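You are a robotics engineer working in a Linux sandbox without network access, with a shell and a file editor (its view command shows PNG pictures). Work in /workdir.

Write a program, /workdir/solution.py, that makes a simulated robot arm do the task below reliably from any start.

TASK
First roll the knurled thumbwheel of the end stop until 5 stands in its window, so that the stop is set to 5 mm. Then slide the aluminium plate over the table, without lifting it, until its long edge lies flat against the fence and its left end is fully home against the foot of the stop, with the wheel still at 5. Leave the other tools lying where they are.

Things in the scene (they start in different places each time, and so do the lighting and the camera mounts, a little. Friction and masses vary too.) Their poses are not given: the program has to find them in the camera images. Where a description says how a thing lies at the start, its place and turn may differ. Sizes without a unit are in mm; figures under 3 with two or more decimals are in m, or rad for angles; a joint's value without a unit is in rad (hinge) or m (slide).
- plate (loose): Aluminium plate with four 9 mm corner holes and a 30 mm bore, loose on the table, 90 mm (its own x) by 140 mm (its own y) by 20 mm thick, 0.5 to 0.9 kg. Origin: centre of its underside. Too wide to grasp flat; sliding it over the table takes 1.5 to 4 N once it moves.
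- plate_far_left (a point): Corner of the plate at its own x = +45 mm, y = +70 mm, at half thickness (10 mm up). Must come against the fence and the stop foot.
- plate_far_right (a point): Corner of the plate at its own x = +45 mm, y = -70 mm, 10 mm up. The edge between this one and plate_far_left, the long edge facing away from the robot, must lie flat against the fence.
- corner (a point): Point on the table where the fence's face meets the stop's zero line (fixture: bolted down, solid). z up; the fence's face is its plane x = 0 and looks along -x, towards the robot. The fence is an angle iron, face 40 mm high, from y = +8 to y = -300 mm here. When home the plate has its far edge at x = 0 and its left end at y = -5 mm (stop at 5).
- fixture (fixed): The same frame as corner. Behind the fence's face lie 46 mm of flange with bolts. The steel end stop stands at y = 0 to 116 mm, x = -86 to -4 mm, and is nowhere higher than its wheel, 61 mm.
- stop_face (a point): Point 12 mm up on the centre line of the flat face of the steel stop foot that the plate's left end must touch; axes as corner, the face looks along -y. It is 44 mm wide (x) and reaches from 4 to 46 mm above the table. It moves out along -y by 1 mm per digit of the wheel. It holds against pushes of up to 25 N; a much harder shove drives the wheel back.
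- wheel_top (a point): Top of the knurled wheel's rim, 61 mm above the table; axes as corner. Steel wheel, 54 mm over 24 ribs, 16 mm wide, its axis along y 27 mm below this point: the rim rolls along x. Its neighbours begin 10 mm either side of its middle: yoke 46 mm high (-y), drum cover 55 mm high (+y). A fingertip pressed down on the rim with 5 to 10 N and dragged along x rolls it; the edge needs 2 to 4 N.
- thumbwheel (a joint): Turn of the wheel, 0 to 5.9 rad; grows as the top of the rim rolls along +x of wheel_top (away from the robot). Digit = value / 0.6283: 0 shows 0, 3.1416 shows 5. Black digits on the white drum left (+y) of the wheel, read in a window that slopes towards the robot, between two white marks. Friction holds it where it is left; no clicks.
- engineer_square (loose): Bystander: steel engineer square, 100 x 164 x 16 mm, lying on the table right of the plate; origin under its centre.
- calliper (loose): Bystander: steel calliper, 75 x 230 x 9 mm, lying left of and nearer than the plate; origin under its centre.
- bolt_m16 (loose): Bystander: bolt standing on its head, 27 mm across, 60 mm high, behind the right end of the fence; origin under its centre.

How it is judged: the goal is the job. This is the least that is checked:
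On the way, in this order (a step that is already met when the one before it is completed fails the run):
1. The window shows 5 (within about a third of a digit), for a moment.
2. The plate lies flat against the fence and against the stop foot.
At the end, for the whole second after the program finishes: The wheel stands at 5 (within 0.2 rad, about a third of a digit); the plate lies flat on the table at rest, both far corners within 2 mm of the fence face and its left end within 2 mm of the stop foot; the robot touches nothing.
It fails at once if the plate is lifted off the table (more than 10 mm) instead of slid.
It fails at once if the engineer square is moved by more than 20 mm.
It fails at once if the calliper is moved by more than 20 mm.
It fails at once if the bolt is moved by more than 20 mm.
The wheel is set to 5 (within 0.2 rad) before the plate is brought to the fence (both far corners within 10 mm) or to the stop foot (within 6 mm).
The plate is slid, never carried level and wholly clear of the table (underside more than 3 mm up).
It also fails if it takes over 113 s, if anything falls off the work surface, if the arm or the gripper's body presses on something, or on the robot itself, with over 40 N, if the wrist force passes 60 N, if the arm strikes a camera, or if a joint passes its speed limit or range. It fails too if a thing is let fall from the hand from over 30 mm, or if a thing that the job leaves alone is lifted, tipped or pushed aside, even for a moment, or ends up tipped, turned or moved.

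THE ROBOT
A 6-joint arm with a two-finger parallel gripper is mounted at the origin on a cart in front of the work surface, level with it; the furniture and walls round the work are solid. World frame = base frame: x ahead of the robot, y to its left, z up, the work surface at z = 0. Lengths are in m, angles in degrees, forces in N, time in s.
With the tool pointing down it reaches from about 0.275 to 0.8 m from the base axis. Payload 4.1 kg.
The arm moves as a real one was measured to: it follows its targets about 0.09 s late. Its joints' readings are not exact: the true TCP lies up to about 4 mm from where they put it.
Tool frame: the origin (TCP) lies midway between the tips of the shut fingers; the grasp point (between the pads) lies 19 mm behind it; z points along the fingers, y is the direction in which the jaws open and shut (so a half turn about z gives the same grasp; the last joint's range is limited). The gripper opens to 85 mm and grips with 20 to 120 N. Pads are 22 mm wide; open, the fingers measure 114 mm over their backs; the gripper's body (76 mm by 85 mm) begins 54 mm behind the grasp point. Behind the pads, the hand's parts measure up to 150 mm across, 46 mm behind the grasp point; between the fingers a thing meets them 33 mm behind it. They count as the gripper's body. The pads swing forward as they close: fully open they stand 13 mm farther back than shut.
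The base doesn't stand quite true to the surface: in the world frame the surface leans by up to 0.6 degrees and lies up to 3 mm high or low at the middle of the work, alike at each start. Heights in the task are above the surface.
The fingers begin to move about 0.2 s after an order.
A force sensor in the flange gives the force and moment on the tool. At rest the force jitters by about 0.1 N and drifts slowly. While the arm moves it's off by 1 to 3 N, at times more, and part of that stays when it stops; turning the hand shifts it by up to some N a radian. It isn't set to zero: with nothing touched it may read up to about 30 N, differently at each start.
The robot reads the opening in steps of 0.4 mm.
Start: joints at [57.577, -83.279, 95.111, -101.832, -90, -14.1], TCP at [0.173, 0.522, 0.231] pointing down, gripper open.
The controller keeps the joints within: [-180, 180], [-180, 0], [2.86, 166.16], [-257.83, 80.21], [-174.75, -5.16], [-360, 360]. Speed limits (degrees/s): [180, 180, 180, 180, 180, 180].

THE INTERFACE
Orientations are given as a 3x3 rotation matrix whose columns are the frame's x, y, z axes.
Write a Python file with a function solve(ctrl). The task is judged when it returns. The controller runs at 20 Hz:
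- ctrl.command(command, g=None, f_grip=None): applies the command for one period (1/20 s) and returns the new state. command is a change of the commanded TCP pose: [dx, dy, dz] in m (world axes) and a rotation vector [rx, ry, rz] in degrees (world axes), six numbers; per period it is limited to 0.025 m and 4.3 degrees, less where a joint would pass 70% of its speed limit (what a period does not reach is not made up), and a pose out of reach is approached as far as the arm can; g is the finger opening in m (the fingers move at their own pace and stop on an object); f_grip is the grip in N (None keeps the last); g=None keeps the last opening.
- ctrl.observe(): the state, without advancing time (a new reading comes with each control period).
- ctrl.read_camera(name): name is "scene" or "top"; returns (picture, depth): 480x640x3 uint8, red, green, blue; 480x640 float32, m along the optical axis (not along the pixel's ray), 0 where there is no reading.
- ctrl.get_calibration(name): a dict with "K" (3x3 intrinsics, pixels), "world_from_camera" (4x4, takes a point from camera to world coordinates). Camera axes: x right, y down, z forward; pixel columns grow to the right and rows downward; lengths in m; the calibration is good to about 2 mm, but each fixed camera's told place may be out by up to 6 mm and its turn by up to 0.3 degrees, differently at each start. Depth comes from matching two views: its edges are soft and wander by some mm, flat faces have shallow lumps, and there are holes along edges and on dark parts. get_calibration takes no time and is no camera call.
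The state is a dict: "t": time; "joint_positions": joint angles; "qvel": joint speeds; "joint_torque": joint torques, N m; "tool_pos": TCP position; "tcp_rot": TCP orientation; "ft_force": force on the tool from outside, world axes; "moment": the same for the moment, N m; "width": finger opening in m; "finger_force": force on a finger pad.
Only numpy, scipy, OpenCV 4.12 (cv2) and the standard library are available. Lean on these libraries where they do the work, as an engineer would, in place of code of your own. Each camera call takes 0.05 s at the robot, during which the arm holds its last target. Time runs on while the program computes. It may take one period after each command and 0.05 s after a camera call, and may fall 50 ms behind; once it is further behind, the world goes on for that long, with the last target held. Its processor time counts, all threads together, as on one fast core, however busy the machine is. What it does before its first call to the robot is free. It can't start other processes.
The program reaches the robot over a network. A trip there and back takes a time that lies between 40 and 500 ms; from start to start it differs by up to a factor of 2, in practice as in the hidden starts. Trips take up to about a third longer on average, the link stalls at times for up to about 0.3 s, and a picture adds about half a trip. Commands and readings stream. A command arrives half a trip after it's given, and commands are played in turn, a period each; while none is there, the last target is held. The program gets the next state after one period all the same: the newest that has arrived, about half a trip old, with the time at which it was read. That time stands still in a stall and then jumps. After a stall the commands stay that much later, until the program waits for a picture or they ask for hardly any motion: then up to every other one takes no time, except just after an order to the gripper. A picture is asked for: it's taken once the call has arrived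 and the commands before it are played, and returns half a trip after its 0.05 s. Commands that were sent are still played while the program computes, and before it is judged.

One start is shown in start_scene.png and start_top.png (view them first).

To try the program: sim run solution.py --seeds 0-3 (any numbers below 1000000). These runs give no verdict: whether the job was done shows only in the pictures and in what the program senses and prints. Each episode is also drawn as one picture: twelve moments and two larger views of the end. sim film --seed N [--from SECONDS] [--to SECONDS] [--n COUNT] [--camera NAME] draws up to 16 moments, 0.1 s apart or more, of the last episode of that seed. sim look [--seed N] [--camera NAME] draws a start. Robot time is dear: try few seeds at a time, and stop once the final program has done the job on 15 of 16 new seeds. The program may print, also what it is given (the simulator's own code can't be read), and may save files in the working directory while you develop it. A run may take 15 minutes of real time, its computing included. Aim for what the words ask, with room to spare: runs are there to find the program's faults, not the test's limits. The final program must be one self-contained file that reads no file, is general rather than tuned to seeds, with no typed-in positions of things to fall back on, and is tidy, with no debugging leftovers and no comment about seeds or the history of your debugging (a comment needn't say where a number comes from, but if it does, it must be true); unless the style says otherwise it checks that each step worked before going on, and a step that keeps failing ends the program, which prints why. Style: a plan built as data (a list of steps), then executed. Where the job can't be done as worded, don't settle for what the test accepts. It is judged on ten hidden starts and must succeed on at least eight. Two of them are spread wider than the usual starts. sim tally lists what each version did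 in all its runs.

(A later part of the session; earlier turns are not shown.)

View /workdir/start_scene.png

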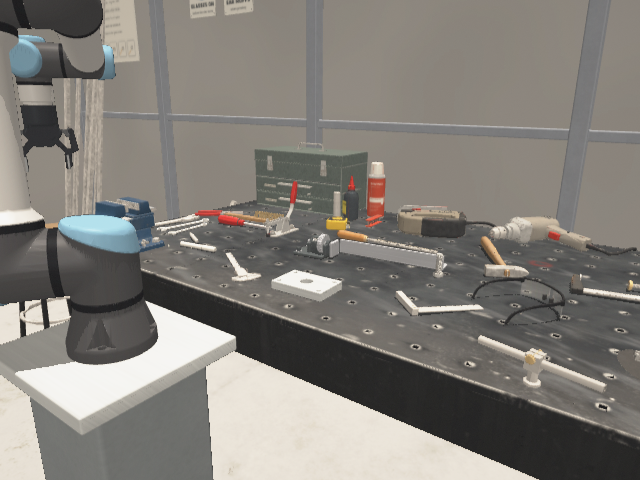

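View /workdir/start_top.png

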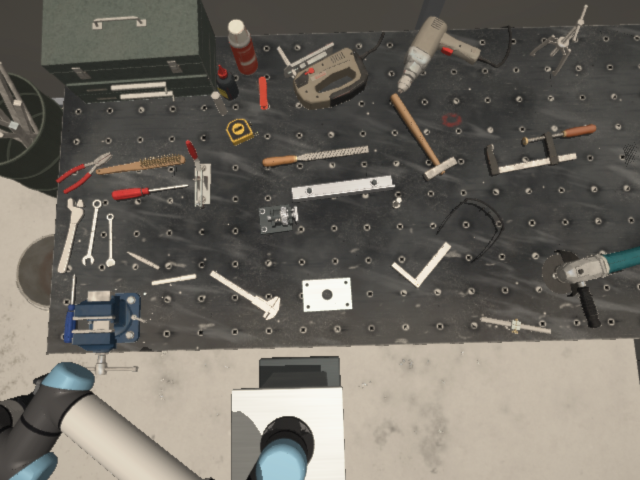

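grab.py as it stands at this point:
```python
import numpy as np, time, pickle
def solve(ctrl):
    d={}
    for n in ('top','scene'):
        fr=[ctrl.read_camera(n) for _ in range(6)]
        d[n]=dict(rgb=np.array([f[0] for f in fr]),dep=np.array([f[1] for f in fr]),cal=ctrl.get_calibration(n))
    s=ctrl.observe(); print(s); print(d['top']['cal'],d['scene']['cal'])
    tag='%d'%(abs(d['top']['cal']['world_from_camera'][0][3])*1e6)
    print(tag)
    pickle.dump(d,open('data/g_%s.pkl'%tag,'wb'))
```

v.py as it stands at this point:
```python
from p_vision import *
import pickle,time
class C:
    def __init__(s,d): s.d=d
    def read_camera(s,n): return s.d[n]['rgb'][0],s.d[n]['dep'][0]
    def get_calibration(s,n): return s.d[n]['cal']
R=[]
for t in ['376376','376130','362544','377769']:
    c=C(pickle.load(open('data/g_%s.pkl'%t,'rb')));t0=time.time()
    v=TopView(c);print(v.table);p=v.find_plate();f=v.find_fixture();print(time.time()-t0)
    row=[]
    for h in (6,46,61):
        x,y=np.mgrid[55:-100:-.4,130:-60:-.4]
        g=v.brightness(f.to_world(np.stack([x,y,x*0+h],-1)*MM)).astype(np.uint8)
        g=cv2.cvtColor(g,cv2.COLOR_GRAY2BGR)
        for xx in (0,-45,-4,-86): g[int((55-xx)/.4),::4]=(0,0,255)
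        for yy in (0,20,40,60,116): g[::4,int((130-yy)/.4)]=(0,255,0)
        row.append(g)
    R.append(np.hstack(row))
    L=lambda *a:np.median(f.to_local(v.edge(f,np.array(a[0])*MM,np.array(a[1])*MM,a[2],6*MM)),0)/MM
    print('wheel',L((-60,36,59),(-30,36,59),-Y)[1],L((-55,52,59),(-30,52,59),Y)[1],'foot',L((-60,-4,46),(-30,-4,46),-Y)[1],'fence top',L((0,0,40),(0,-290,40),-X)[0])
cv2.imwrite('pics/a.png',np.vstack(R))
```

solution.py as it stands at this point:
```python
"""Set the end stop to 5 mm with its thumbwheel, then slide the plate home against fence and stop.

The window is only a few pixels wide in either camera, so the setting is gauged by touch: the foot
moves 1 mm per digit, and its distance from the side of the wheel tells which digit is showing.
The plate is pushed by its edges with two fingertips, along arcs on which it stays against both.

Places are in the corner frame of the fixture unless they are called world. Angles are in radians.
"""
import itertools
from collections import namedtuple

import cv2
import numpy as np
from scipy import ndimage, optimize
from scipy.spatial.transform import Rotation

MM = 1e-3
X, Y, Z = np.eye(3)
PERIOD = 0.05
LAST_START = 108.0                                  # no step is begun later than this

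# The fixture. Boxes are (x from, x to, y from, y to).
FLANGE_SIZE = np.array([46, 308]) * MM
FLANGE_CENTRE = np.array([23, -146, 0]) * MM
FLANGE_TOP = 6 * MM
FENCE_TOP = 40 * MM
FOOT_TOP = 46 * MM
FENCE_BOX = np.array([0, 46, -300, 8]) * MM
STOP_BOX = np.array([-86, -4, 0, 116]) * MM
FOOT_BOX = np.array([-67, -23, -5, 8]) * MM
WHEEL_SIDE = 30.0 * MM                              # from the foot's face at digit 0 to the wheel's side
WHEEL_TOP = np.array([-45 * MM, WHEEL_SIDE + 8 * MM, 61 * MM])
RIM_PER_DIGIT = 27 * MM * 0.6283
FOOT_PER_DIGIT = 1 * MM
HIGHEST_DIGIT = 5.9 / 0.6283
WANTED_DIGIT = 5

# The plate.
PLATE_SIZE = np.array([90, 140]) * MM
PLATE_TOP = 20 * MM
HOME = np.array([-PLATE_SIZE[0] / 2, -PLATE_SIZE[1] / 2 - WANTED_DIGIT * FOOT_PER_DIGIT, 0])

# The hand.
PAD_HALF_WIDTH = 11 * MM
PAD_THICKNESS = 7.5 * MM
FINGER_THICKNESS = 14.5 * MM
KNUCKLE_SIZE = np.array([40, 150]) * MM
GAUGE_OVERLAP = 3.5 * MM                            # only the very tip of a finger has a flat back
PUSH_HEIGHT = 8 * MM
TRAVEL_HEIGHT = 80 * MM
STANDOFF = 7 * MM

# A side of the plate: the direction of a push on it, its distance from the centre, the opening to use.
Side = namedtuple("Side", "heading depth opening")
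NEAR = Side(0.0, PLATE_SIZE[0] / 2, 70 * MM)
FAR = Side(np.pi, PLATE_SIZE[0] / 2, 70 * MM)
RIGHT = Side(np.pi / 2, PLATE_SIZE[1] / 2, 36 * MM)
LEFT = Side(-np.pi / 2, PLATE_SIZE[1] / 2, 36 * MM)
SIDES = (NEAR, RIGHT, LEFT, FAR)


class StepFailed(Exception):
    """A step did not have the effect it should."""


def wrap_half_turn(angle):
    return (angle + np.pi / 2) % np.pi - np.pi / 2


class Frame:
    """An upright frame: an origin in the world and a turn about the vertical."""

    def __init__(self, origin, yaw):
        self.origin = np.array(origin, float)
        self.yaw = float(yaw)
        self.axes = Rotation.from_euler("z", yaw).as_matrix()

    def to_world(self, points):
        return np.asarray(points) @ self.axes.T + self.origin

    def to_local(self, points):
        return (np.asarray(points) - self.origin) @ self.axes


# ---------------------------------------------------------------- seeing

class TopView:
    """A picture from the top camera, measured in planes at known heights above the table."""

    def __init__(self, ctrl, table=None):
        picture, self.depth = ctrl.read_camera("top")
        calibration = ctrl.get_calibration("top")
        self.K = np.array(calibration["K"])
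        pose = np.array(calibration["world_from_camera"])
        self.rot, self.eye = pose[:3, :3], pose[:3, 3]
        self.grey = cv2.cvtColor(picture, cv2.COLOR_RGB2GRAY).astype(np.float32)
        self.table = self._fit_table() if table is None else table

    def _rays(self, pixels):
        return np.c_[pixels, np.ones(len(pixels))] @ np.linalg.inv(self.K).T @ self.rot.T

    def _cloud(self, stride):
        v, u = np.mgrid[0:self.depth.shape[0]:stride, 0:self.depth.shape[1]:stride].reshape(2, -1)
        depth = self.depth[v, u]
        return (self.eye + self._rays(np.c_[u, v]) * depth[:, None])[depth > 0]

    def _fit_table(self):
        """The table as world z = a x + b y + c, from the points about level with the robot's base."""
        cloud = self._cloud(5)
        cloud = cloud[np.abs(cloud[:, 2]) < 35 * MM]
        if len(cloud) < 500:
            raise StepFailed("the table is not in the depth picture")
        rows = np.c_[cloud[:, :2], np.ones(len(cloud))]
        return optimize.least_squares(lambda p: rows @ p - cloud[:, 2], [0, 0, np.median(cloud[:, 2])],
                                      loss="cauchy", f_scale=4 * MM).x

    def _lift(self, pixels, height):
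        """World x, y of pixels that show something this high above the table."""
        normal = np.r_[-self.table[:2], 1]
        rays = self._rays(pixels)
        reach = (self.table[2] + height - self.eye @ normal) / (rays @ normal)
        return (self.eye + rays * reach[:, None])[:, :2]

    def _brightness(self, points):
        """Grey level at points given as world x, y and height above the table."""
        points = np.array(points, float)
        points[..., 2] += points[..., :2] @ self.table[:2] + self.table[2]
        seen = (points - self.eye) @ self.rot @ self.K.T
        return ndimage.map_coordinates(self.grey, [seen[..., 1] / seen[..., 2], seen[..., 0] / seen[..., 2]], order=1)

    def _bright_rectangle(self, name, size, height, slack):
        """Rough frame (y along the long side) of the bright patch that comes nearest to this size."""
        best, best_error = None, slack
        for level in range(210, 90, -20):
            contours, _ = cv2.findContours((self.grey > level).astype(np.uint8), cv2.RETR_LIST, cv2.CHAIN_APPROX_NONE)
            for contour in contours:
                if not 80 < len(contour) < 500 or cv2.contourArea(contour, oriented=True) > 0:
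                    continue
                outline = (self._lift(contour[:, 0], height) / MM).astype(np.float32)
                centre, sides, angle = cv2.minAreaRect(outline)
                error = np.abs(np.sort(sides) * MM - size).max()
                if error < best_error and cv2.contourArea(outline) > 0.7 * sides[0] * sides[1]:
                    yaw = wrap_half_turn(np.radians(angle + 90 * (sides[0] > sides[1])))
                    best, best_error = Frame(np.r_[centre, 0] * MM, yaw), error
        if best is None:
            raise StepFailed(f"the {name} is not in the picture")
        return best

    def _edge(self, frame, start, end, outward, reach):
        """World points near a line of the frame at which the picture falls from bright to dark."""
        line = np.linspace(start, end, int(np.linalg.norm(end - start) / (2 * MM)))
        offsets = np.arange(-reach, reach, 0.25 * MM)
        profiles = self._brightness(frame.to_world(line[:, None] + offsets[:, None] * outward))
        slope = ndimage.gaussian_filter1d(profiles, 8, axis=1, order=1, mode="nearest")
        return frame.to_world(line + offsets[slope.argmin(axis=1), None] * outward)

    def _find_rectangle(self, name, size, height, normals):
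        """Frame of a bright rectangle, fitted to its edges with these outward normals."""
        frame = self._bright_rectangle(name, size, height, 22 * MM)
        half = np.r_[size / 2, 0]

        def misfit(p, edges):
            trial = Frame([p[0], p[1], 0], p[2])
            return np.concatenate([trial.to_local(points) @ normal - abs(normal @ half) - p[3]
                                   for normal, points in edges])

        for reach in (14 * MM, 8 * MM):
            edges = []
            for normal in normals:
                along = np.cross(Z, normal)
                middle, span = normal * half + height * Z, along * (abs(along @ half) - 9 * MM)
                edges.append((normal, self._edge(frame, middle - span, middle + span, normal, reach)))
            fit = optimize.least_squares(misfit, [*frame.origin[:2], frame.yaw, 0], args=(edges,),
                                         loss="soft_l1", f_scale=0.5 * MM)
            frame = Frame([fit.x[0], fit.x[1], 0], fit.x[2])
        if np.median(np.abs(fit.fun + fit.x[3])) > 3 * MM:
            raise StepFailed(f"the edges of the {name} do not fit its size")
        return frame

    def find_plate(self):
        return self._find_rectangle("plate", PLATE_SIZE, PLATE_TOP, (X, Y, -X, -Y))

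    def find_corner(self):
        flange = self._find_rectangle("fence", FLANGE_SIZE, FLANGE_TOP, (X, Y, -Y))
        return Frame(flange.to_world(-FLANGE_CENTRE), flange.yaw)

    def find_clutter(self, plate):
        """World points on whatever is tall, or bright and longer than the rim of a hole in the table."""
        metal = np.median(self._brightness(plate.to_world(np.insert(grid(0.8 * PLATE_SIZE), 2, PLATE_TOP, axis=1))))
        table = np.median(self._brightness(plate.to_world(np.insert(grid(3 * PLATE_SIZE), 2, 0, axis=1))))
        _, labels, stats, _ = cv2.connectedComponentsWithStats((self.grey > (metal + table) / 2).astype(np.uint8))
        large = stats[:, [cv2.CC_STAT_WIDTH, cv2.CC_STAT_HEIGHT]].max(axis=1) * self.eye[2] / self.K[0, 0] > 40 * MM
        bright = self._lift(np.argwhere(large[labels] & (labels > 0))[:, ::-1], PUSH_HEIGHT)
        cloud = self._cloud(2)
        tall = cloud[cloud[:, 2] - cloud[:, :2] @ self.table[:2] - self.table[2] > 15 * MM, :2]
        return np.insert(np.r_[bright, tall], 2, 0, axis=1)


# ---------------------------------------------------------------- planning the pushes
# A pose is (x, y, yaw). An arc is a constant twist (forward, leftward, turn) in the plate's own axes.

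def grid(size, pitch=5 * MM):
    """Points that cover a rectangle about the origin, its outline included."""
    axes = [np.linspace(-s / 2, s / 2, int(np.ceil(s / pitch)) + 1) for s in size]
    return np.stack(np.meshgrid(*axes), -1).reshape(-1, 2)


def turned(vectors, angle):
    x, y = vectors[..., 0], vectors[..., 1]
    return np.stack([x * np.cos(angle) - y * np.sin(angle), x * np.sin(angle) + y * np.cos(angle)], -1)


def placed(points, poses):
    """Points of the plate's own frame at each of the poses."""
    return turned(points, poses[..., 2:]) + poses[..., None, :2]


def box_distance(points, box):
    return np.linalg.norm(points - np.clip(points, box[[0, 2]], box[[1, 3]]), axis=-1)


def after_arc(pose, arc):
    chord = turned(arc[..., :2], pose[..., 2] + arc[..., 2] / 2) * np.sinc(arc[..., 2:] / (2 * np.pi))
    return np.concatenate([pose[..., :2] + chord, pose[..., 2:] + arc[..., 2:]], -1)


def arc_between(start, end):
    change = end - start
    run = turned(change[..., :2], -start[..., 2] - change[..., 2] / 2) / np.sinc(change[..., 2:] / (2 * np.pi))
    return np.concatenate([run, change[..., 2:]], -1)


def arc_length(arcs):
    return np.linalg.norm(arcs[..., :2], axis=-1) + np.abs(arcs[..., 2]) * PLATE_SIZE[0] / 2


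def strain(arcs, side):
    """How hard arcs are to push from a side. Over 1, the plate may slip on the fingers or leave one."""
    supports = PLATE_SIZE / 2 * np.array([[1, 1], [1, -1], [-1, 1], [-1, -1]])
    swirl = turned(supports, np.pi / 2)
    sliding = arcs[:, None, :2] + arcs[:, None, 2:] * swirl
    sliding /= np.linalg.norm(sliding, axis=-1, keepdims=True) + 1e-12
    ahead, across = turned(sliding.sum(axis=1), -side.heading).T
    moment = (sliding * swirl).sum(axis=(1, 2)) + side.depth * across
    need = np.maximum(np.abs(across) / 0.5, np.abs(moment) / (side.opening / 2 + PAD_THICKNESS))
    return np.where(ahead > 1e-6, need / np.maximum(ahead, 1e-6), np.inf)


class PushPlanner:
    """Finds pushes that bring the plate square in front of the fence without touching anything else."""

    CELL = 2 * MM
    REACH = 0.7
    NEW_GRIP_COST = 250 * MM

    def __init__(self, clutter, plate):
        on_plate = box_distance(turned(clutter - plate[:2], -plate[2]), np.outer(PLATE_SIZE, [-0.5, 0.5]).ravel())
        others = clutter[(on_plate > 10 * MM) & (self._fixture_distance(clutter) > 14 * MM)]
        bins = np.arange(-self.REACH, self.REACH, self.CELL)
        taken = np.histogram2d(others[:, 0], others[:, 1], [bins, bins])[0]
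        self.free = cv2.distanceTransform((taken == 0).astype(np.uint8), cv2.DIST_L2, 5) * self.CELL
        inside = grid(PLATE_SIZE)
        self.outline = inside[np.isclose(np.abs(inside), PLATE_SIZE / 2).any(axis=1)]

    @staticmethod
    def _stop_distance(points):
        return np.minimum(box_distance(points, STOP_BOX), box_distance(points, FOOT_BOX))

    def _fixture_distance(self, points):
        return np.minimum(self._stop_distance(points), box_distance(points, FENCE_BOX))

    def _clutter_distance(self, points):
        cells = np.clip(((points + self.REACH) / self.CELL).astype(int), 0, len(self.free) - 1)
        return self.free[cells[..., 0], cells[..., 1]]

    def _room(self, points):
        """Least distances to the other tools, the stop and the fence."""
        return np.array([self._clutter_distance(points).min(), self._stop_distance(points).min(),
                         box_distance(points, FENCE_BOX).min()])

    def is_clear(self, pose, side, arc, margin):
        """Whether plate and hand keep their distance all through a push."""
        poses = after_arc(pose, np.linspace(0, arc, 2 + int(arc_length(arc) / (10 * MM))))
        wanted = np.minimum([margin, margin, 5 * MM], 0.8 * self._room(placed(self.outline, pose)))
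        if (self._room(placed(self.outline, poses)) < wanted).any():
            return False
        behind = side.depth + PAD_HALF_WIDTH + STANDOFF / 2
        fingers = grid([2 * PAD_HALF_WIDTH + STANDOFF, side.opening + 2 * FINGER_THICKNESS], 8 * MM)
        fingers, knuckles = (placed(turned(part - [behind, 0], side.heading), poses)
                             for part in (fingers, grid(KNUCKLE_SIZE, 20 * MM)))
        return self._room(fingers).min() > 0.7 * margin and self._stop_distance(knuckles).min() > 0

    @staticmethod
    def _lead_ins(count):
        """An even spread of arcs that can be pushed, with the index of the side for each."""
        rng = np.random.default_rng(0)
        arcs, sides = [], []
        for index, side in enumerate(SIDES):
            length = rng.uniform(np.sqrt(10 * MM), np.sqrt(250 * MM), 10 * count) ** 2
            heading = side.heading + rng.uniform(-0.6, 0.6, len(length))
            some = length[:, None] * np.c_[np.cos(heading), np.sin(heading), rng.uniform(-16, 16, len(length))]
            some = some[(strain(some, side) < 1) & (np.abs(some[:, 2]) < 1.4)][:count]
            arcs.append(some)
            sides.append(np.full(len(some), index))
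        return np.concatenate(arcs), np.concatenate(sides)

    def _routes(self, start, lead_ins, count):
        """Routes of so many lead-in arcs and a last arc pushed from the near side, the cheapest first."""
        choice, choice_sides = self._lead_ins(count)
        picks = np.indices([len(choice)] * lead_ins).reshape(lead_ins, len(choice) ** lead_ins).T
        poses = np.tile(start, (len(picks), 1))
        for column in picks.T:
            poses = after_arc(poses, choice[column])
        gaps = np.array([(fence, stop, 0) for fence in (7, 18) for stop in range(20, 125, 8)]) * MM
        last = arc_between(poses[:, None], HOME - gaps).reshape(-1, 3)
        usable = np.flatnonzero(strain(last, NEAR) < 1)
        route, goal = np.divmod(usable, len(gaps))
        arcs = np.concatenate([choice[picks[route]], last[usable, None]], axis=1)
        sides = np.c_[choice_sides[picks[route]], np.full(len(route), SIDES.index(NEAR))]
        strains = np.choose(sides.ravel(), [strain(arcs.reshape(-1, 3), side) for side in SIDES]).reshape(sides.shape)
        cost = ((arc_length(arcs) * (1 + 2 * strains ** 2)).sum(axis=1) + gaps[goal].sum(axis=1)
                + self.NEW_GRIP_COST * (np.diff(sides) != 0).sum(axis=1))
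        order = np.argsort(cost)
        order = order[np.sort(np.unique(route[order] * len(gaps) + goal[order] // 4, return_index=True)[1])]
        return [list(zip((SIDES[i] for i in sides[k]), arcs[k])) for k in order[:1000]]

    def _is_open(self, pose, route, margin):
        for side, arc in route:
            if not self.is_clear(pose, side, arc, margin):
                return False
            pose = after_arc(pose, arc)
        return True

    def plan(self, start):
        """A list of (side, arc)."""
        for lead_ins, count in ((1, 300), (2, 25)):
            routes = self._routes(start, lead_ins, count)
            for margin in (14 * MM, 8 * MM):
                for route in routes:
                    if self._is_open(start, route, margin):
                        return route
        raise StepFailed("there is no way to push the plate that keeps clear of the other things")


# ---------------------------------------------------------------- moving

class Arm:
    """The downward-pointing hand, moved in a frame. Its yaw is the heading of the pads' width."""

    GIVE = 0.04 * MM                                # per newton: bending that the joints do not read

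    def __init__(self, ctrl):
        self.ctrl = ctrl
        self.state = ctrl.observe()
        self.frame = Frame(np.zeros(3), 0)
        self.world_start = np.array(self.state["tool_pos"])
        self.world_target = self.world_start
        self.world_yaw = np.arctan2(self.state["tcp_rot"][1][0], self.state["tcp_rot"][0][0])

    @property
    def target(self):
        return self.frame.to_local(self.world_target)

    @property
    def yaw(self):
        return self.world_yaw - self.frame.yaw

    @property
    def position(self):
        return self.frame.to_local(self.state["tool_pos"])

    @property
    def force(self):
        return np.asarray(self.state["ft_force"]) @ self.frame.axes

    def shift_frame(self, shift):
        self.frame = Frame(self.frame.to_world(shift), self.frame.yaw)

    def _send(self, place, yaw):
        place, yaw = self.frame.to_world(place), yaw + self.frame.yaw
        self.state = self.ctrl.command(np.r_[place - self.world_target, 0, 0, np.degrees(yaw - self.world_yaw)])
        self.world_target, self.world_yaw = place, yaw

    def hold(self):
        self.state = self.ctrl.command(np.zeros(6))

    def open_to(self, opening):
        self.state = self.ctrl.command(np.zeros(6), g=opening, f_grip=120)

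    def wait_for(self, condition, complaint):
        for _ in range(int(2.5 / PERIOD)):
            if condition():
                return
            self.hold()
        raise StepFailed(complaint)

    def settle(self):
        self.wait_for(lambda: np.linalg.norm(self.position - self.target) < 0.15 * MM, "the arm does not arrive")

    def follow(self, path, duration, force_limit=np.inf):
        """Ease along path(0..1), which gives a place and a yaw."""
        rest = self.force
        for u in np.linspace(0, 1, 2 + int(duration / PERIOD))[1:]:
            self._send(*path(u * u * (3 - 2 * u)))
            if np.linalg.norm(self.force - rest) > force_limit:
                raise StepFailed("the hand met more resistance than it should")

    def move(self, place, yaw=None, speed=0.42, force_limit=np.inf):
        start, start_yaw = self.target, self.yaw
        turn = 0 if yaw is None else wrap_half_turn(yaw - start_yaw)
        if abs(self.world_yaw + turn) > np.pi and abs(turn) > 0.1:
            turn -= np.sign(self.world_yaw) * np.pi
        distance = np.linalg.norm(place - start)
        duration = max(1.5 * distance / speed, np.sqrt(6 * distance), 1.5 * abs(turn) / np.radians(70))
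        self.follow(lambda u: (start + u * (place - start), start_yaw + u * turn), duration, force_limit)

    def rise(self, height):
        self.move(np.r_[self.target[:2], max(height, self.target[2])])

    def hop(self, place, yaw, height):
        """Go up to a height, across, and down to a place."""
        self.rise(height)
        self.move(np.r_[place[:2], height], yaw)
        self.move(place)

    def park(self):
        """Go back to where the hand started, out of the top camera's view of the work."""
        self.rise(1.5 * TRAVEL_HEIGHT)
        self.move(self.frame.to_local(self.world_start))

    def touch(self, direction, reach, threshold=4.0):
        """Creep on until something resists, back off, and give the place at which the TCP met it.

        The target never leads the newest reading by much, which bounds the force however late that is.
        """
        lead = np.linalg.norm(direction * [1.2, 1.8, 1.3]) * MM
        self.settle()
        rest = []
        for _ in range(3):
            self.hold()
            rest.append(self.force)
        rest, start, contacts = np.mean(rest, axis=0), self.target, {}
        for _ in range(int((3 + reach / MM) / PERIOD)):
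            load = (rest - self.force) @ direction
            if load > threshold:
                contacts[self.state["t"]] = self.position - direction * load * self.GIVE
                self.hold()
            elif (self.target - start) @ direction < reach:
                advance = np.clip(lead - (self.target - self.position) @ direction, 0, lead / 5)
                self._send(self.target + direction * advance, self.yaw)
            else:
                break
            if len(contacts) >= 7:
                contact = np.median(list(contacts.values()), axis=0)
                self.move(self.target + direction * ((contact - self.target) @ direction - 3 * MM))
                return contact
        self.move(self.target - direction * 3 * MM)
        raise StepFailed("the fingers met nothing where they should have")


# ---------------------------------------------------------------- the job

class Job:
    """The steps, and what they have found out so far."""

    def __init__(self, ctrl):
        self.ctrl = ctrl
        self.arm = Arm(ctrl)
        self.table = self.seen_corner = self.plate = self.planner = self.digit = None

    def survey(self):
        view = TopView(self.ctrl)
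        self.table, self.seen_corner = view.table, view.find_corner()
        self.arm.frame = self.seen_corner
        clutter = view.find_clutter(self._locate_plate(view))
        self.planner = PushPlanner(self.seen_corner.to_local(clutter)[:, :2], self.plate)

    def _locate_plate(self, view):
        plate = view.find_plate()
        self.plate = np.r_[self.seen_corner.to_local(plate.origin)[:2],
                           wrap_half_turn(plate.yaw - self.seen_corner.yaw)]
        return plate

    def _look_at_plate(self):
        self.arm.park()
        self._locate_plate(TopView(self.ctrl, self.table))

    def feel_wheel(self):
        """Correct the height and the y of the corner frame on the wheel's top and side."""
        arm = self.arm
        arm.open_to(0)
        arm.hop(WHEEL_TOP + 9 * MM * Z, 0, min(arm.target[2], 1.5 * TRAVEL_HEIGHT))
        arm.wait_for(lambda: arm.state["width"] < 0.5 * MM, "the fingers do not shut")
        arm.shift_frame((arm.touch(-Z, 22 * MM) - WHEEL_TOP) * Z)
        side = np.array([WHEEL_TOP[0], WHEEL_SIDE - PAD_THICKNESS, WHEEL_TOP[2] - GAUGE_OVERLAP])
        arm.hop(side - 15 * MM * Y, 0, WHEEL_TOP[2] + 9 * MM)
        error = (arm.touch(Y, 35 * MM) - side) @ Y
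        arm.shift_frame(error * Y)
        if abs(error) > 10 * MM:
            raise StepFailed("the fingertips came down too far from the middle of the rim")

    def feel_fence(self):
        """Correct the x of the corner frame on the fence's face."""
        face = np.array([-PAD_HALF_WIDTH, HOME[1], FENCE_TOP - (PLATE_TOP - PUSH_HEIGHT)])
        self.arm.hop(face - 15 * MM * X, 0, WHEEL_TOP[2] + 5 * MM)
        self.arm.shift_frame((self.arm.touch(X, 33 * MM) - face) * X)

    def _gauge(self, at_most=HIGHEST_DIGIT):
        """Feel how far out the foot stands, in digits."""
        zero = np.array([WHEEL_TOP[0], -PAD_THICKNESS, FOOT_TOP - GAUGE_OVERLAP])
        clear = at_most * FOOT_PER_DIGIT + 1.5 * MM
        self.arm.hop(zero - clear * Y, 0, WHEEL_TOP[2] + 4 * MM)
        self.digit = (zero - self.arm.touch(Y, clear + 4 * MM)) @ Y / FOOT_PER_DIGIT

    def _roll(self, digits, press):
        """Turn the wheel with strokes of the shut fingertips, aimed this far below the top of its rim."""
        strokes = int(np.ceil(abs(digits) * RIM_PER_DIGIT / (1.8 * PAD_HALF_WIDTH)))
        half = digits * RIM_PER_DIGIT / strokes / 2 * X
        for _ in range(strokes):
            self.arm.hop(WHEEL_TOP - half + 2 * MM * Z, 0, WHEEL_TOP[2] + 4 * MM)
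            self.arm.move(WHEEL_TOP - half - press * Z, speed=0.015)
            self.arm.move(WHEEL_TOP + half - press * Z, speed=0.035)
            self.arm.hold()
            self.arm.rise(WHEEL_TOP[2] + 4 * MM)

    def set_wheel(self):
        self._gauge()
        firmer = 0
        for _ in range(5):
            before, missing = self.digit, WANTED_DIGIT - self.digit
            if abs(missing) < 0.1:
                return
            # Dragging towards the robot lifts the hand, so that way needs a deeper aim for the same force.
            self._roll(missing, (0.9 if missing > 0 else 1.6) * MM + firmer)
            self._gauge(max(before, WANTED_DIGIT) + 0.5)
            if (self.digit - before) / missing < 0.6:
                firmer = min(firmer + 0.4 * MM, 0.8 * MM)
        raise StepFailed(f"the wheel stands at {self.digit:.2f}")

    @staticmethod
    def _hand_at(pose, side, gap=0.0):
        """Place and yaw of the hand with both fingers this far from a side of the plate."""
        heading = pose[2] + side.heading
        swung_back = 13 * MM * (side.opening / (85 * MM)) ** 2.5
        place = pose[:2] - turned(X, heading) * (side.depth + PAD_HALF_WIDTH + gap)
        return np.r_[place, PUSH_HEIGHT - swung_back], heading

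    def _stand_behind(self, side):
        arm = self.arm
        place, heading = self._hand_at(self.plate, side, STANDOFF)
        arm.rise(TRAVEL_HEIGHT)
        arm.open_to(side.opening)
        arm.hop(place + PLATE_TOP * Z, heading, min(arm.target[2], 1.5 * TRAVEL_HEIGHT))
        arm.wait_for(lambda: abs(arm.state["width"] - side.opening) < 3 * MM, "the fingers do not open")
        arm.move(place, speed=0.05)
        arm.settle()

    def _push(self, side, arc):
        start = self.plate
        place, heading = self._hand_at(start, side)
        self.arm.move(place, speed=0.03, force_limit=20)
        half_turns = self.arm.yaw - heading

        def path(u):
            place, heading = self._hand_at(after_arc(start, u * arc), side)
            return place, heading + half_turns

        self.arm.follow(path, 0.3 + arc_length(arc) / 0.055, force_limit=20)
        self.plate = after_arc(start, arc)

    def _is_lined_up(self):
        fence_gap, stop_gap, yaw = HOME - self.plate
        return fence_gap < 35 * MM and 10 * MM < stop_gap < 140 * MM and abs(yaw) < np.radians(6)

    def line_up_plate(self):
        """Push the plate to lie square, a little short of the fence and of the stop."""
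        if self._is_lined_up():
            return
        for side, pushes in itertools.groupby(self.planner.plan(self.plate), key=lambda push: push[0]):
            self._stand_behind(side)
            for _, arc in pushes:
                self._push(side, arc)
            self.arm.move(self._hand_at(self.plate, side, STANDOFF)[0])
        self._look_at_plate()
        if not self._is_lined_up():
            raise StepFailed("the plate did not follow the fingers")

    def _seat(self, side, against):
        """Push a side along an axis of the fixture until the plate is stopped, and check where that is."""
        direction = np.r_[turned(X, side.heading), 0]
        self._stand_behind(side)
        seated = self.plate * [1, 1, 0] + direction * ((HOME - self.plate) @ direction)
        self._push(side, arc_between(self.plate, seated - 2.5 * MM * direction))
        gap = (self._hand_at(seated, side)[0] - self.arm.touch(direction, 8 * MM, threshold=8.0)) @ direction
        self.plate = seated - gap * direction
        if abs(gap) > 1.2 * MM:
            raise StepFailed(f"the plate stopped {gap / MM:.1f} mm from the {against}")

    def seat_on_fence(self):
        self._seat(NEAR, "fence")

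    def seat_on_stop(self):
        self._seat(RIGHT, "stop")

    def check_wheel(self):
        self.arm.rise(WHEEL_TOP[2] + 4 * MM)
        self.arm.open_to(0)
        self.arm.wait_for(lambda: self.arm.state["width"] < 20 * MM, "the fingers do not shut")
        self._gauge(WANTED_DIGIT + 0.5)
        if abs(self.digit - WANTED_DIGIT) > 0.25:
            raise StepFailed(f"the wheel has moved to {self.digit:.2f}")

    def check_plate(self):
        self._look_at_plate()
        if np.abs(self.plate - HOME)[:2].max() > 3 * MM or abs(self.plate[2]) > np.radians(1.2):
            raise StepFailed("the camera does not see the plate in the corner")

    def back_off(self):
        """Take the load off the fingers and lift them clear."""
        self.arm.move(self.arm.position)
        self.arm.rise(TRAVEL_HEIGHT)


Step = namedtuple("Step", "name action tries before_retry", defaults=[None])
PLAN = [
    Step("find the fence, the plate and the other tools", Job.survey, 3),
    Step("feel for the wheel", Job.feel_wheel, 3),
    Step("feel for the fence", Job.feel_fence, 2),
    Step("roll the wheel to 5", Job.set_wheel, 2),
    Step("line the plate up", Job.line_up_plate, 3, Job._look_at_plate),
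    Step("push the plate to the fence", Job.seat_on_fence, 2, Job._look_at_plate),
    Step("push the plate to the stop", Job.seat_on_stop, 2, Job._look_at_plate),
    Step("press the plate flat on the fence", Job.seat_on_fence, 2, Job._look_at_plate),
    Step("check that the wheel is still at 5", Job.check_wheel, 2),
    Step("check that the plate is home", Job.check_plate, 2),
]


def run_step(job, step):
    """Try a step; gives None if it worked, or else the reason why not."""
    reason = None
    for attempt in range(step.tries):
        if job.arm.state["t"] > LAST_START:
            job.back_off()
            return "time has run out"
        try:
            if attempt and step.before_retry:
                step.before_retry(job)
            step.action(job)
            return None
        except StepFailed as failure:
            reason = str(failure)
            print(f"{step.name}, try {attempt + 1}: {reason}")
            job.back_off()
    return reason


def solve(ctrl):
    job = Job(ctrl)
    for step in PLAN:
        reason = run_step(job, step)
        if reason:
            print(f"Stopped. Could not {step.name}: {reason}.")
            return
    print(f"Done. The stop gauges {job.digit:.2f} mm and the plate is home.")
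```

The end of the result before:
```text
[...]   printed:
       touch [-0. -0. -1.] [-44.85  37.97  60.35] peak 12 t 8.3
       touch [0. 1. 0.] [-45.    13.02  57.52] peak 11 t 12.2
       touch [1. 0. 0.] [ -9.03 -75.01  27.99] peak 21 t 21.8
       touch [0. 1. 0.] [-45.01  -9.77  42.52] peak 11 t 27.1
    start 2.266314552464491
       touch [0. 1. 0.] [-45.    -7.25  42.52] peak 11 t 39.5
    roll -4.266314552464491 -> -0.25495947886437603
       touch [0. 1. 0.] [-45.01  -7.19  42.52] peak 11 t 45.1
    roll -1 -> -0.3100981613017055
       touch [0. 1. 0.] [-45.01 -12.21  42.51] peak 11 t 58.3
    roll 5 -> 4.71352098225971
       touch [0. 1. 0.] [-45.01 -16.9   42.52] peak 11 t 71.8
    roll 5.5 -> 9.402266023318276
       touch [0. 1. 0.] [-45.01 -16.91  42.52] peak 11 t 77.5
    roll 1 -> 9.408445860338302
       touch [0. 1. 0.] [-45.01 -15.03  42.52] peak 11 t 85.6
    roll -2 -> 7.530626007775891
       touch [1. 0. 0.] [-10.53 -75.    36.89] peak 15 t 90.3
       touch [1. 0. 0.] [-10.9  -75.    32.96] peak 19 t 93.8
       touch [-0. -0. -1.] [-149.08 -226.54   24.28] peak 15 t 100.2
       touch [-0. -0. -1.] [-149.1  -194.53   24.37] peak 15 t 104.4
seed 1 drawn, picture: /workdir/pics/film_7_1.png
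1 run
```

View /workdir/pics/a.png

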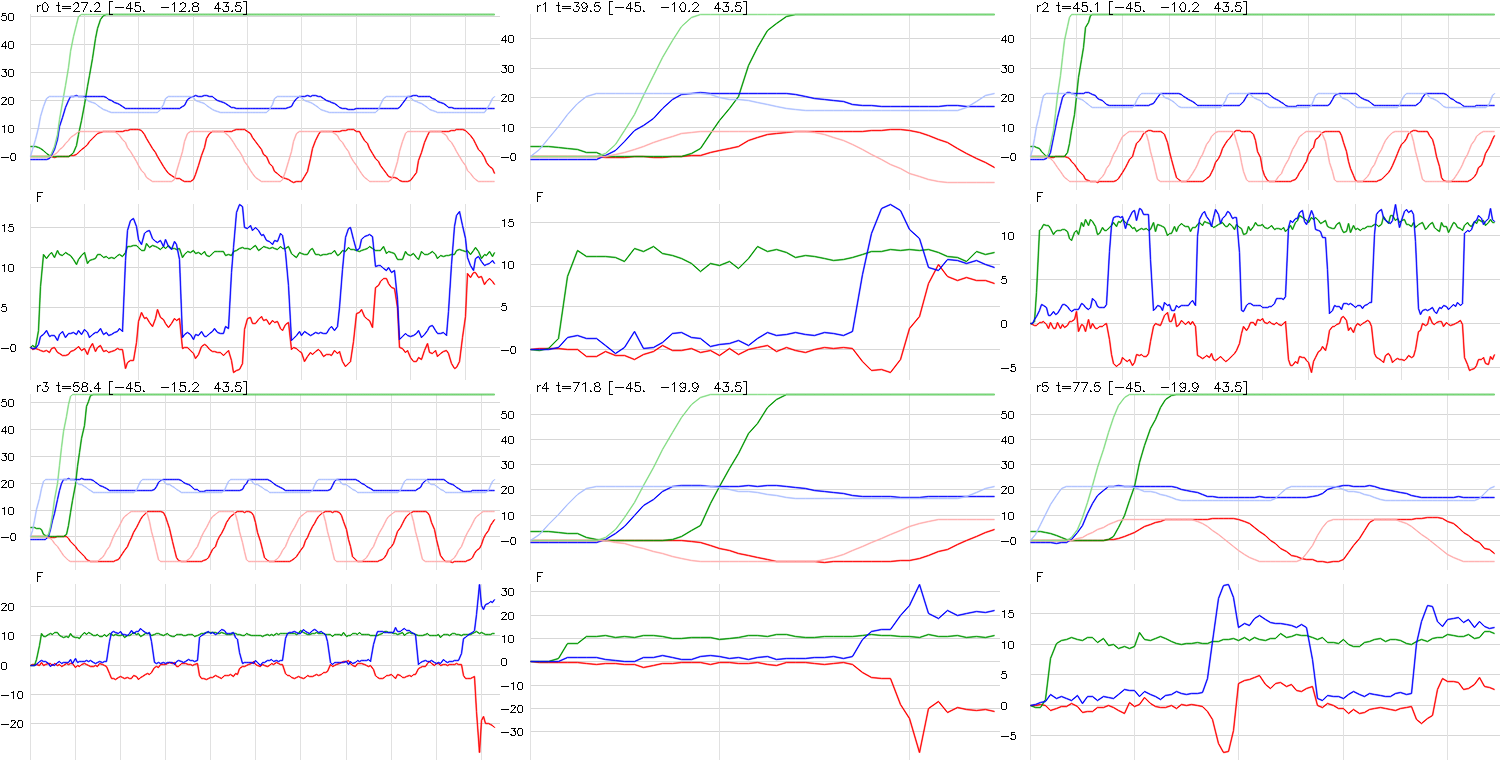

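```bash
cd /workdir; cat solution.py dbg.py - > e4.py <<'E'
def solve(ctrl):
    j=Job(Spy(ctrl)); a=j.arm; j.survey(); j.feel_wheel(); j.feel_fence(); j._gauge(); print('start',j.digit)
    for i,d in enumerate((None,2.2,2.2,2.2,2.2,1.15)):
        d=-j.digit-1.1 if d is None else d
        TAG[0]='r%d'%i; j._roll(d,(1.8 if d<0 else .85)*MM); TAG[0]=''; j._gauge(min(max(j.digit,j.digit+d)+.5,10)); print('roll',d,'->',j.digit)
    a.hop(np.array([-45,20,57.5])*MM,0,.066); a.touch(Y,.01)
    a.rise(.08)
    pickle.dump((LOG,a.frame.origin,a.frame.yaw),open('data/log.pkl','wb'))
E
sim run e4.py --seeds 0,3
```

```text
seed 0: ran (74.33 s, 0.09 s of it while the program computed)
  peaks (forces smoothed over 0.04 s; joint_speed as a share of its limit): {'wrist_N': 21.49, 'joint_speed': 0.24}
  printed:
       touch [-0. -0. -1.] [-44.8   38.02  60.43] peak 11 t 8.3
       touch [0. 1. 0.] [-44.97  19.74  57.49] peak 12 t 13.7
       touch [1. 0. 0.] [-16.08 -74.99  27.99] peak 20 t 20.5
       touch [0. 1. 0.] [-44.98  -7.69  42.5 ] peak 12 t 26.3
    start 0.18855301406154462
       touch [0. 1. 0.] [-44.99  -7.32  42.49] peak 12 t 33.4
    roll -1.2885530140615447 -> -0.18331533756751286
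       touch [0. 1. 0.] [-44.99  -9.46  42.48] peak 12 t 40.9
    roll 2.2 -> 1.9579237969247123
       touch [0. 1. 0.] [-44.99 -11.64  42.49] peak 12 t 48.4
    roll 2.2 -> 4.144810299036931
       touch [0. 1. 0.] [-44.98 -13.81  42.49] peak 11 t 55.9
    roll 2.2 -> 6.310998705348748
       touch [0. 1. 0.] [-44.98 -16.    42.49] peak 11 t 63.4
    roll 2.2 -> 8.504537870211221
       touch [0. 1. 0.] [-44.98 -16.98  42.5 ] peak 12 t 69.1
    roll 1.15 -> 9.482814317413258
       touch [0. 1. 0.] [-44.98  22.42  57.49] peak 12 t 72.3
seed 3: ran (67.62 s, 0.07 s of it while the program computed)
  peaks (forces smoothed over 0.04 s; joint_speed as a share of its limit): {'wrist_N': 19.32, 'joint_speed': 0.26}
  printed:
       touch [-0. -0. -1.] [-44.73  37.98  60.38] peak 12 t 7.0
       touch [0. 1. 0.] [-44.99  25.52  57.52] peak 11 t 12.4
       touch [1. 0. 0.] [-12.88 -75.01  27.96] peak 18 t 18.9
       touch [0. 1. 0.] [-45.01  -7.51  42.5 ] peak 11 t 23.8
    start 0.009667837495823221
       touch [0. 1. 0.] [-45.01  -7.24  42.5 ] peak 11 t 29.1
    roll -1.1096678374958233 -> -0.2644906711874884
       touch [0. 1. 0.] [-45.02  -9.41  42.51] peak 11 t 36.2
    roll 2.2 -> 1.9066017147433607
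       touch [0. 1. 0.] [-45.01 -11.58  42.51] peak 10 t 43.3
    roll 2.2 -> 4.084108624499523
       touch [0. 1. 0.] [-45.01 -13.76  42.51] peak 11 t 50.4
    roll 2.2 -> 6.263474462587791
       touch [0. 1. 0.] [-45.01 -15.96  42.52] peak 11 t 57.5
    roll 2.2 -> 8.455049885497415
       touch [0. 1. 0.] [-45.02 -16.93  42.51] peak 11 t 62.8
    roll 1.15 -> 9.427771660316646
       touch [0. 1. 0.] [-45.    22.5   57.52] peak 10 t 65.7
seed 0 drawn, picture: /workdir/pics/film_9_0.png
seed 3 drawn, picture: /workdir/pics/film_9_3.png
2 run
```

```bash
cd /workdir; python3 - <<'E'
s=open('solution.py').read()
s=s.replace("WHEEL_SIDE = 30.0 * MM","WHEEL_SIDE = 29.9 * MM")
s=s.replace("""        arm.shift_frame((arm.touch(-Z, 22 * MM) - WHEEL_TOP) * Z)
""","""        higher = (arm.touch(-Z, 22 * MM) - WHEEL_TOP) @ Z
        arm.shift_frame(higher * Z)
""").replace("""        error = (arm.touch(Y, 35 * MM) - side) @ Y
        arm.shift_frame(error * Y)
        if abs(error) > 10 * MM:""","""        leftward = (arm.touch(Y, 35 * MM) - side) @ Y
        arm.shift_frame(leftward * Y)
        if abs(leftward) + abs(higher) > 13 * MM:""").replace("side - 15 * MM * Y","side - 17 * MM * Y").replace("WHEEL_TOP + 9 * MM * Z","WHEEL_TOP + 7 * MM * Z").replace("face - 15 * MM * X","face - 14 * MM * X")
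s=s.replace("abs(missing) < 0.1:","abs(missing) < 0.08:").replace("[1.2, 1.8, 1.3]","[1.3, 2.0, 1.6]")
open('solution.py','w').write(s)
E
cat > tp.py <<'E'
from solution import *
import pickle,time,sys,collections
class C:
    def __init__(s,d): s.d=d
    def read_camera(s,n): return s.d[n]['rgb'][0],s.d[n]['dep'][0]
    def get_calibration(s,n): return s.d[n]['cal']
def draw(P,q,route):
    im=cv2.cvtColor(cv2.resize(((P.free>0.002)*255).astype(np.uint8),None,fx=2,fy=2),cv2.COLOR_GRAY2BGR)
    px=lambda p:((p[...,::-1]+.7)*1000).astype(np.int32)
    for b in (FENCE_BOX,STOP_BOX,FOOT_BOX): cv2.rectangle(im,px(b[[0,2]]),px(b[[1,3]]),(0,0,200),-1)
    cs=np.array([[1,1],[1,-1],[-1,-1],[-1,1]])/2
    cv2.polylines(im,[px(placed(cs*PLATE_SIZE,q))],True,(0,0,0),2)
    for side,arc in route:
        for u in (0,1):
            cv2.polylines(im,[px(placed(turned(cs*[.022,side.opening+.029]-[side.depth+.011,0],side.heading),after_arc(q,u*arc)))],True,(0,160,0),1)
        q=after_arc(q,arc); cv2.polylines(im,[px(placed(cs*PLATE_SIZE,q))],True,(255,0,0),1)
    return im[760:360:-1,850:250:-1]
ims=[]
for t in ['376376','376130','362544','377769']:
    v=TopView(C(pickle.load(open('data/g_%s.pkl'%t,'rb'))));f=v.find_corner();p=v.find_plate()
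    q=np.r_[f.to_local(p.origin)[:2],p.yaw-f.yaw];P=PushPlanner(f.to_local(v.find_clutter(p))[:,:2],q);t0=time.time()
    try:r=P.plan(q)
    except StepFailed: r=[]
    print(q,time.time()-t0,[(SIDES.index(s),a.round(3),strain(a[None],s).round(2)) for s,a in r]);ims.append(draw(P,q,r))
rng=np.random.default_rng(1);n=0;T=[];K=collections.Counter()
while n<150:
    q=np.array([rng.uniform(-.27,-.09),rng.uniform(-.36,-.05),rng.uniform(-.95,.95)])
    sq=placed(np.r_[grid([.02,.1])+[0,.05],grid([.164,.02])+[.082,0]],np.array([rng.uniform(-.25,-.12),rng.uniform(-.55,-.42),rng.uniform(-.9,0)]))
    ca=placed(np.r_[grid([.016,.23])+[0,.115],grid([.075,.04])],np.array([rng.uniform(-.35,-.24),rng.uniform(-.08,.08),rng.uniform(-.9,0)]))
    cl=np.r_[sq,ca]
    if box_distance(turned(cl-q[:2],-q[2]),np.outer(PLATE_SIZE,[-.5,.5]).ravel()).min()<.025: continue
    P=PushPlanner(cl,q)
    if P._room(placed(P.outline,q)).min()<.02: continue
    n+=1;t0=time.time()
    try:r=P.plan(q)
    except StepFailed: r=[]
    T.append(time.time()-t0);K[tuple(SIDES.index(s) for s,a in r)]+=1
    if (not r or T[-1]>2) and len(ims)<15: ims.append(draw(P,q,r));print(q,T[-1],len(r))
print(K,np.percentile(T,[50,90,100]))
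while len(ims)%3: ims.append(ims[0]*0)
cv2.imwrite('pics/a.png',cv2.resize(np.vstack([np.hstack(ims[i:i+3]) for i in range(0,len(ims),3)]),None,fx=.75,fy=.75,interpolation=cv2.INTER_AREA))
E
OMP_NUM_THREADS=1 python3 tp.py
```

View /workdir/pics/a.png

```text
[-0.18261191 -0.07376958  0.8954491 ] 0.0737912654876709 [(2, array([ 0.017, -0.069, -0.384]), array([0.51])), (0, array([ 0.077,  0.001, -0.512]), array([0.48]))]
[-0.14212484 -0.22649644 -0.32431175] 0.0512998104095459 [(0, array([0.057, 0.02 , 0.37 ]), array([0.83])), (0, array([ 0.032,  0.015, -0.046]), array([0.94]))]
[-0.10433128 -0.14558448 -0.37208521] 0.06164693832397461 [(0, array([ 0.012, -0.002,  0.1  ]), array([0.52])), (0, array([ 0.043, -0.002,  0.272]), array([0.41]))]
[-0.20858964 -0.09661209 -0.48239374] 0.1609480381011963 [(0, array([ 0.019, -0.001,  0.037]), array([0.13])), (0, array([ 0.136, -0.008,  0.446]), array([0.11]))]
[-0.11491572 -0.07428017  0.82660966] 3.482792615890503 3
Counter({(0, 0): 114, (1, 0): 27, (3, 0): 5, (2, 0): 3, (2, 3, 0): 1}) [0.07098222 0.10523708 3.48279262]
```

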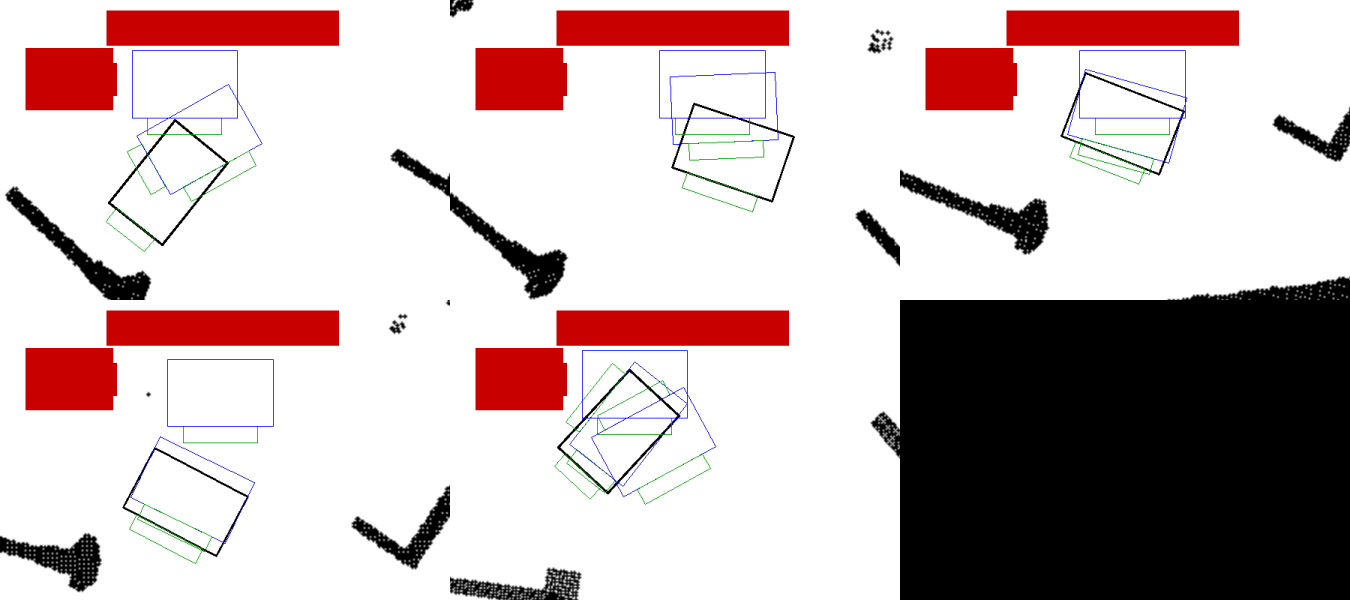

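```bash
cd /workdir; python3 - <<'E'
s=open('solution.py').read()
s=s.replace("""        picture, self.depth = ctrl.read_camera("top")
""","""        picture, depth = ctrl.read_camera("top")
        self.depth = cv2.medianBlur(depth, 5)
""")
open('solution.py','w').write(s)
E
cat > dbg2.py <<'E'
def _wrap(cls,n,f):
    o=getattr(cls,n)
    def w(s,*a,**k):
        b=getattr(s,'plate',None); r=o(s,*a,**k); f(s,r,b); return r
    setattr(cls,n,w)
_q=lambda q:None if q is None else (q*[1e3,1e3,57.3]).round(1)
_wrap(Job,'_gauge',lambda s,r,b:print('   digit %.2f'%s.digit))
_wrap(Job,'_locate_plate',lambda s,r,b:print('   plate',_q(s.plate),'expected',_q(b)))
_wrap(Job,'_seat',lambda s,r,b:print('   seated',_q(s.plate)))
_wrap(PushPlanner,'plan',lambda s,r,b:print('   route',[(SIDES.index(x),_q(a).tolist(),round(float(strain(a[None],x)[0]),2)) for x,a in r]))
_rs=run_step
def run_step(job,step):
    TAG[0]='s%d'%PLAN.index(step); n=len(LOG); r=_rs(job,step); F=np.array([l[4] for l in LOG[n:]])
    print(step.name,'t=%.1f'%job.arm.state['t']); JOB[:]=[job]; return r
JOB=[]
_s=solve
def solve(ctrl):
    _s(Spy(ctrl)); f=JOB[0].arm.frame; n='data/log_%d.pkl'%(f.origin[0]*1e5); print(n); pickle.dump((LOG,f.origin,f.yaw),open(n,'wb'))
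E
cat solution.py dbg.py dbg2.py > d.py; sim run d.py --seeds 0-1
```

```text
seed 0: ran (104.93 s, 0.14 s of it while the program computed)
  peaks (forces smoothed over 0.04 s; joint_speed as a share of its limit): {'wrist_N': 21.42, 'joint_speed': 0.41}
  printed:
       plate [-182.6  -73.8   51.3] expected None
    find the fence, the plate and the other tools t=0.0
       touch [-0. -0. -1.] [-44.79  37.92  60.44] peak 14 t 7.1
       touch [0. 1. 0.] [-44.97  19.74  57.49] peak 12 t 12.6
    feel for the wheel t=12.6
       touch [1. 0. 0.] [-16.14 -74.98  27.98] peak 21 t 18.8
    feel for the fence t=18.8
       touch [0. 1. 0.] [-44.98  -7.76  42.49] peak 13 t 24.1
       digit 0.26
       touch [0. 1. 0.] [-44.97 -12.38  42.49] peak 14 t 36.9
       digit 4.88
       touch [0. 1. 0.] [-44.99 -12.49  42.49] peak 13 t 41.8
       digit 4.99
    roll the wheel to 5 t=41.8
       route [(2, [17.2, -69.0, -22.0], 0.51), (0, [76.7, 0.8, -29.3], 0.48)]
       plate [-52.1 -93.3   0.3] expected [-52. -95.   0.]
    line the plate up t=58.4
       touch [1. 0. 0.] [-101.09  -93.22   -0.15] peak 17 t 67.7
       seated [-45.1 -93.3   0. ]
    push the plate to the fence t=67.7
    push the plate to the stop, try 1: the arm does not arrive
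       plate [-45.4 -77.5   0.1] expected [-45.1 -77.5   0. ]
       touch [0. 1. 0.] [ -45.4  -156.83    6.56] peak 13 t 87.7
       seated [-45.4 -75.8   0. ]
    push the plate to the stop t=87.7
       touch [1. 0. 0.] [-101.17  -75.75   -0.15] peak 19 t 95.1
       seated [-45.2 -75.8   0. ]
    press the plate flat on the fence t=95.1
       touch [0. 1. 0.] [-44.99 -12.52  42.48] peak 12 t 99.8
       digit 5.02
    check that the wheel is still at 5 t=99.8
       plate [-45.2 -75.6  -0. ] expected [-45.2 -75.8   0. ]
    check that the plate is home t=103.0
    Done. The stop gauges 5.02 mm and the plate is home.
    data/log_68525.pkl
seed 1: ran (78.14 s, 0.13 s of it while the program computed)
  peaks (forces smoothed over 0.04 s; joint_speed as a share of its limit): {'wrist_N': 20.87, 'joint_speed': 0.36}
  printed:
       plate [-142.1 -226.5  -18.6] expected None
    find the fence, the plate and the other tools t=0.0
       touch [-0. -0. -1.] [-44.79  37.87  60.33] peak 14 t 7.1
       touch [0. 1. 0.] [-44.99  12.97  57.52] peak 12 t 11.4
    feel for the wheel t=11.4
       touch [1. 0. 0.] [ -9.07 -75.01  27.98] peak 21 t 20.1
    feel for the fence t=20.1
       touch [0. 1. 0.] [-45.01  -9.82  42.52] peak 13 t 25.3
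       digit 2.32
       touch [0. 1. 0.] [-45.01 -12.5   42.53] peak 13 t 34.4
       digit 5.00
    roll the wheel to 5 t=34.4
       route [(0, [56.6, 19.8, 21.2], 0.83), (0, [32.0, 15.1, -2.6], 0.95)]
       plate [ -52.1 -198.8    0.4] expected [ -52. -199.    0.]
    line the plate up t=44.9
       touch [1. 0. 0.] [-1.0171e+02 -1.9877e+02 -1.3000e-01] peak 18 t 53.5
       seated [ -45.7 -198.8    0. ]
    push the plate to the fence t=53.5
    push the plate to the stop, try 1: the arm does not arrive
       plate [-46.4 -77.6   0.2] expected [-45.7 -77.5   0. ]
    push the plate to the stop, try 2: the arm does not arrive
    push the plate to the stop t=76.5
    Stopped. Could not push the plate to the stop: the arm does not arrive.
    data/log_66604.pkl
seed 0 drawn, picture: /workdir/pics/film_11_0.png
seed 1 drawn, picture: /workdir/pics/film_11_1.png
2 run
```

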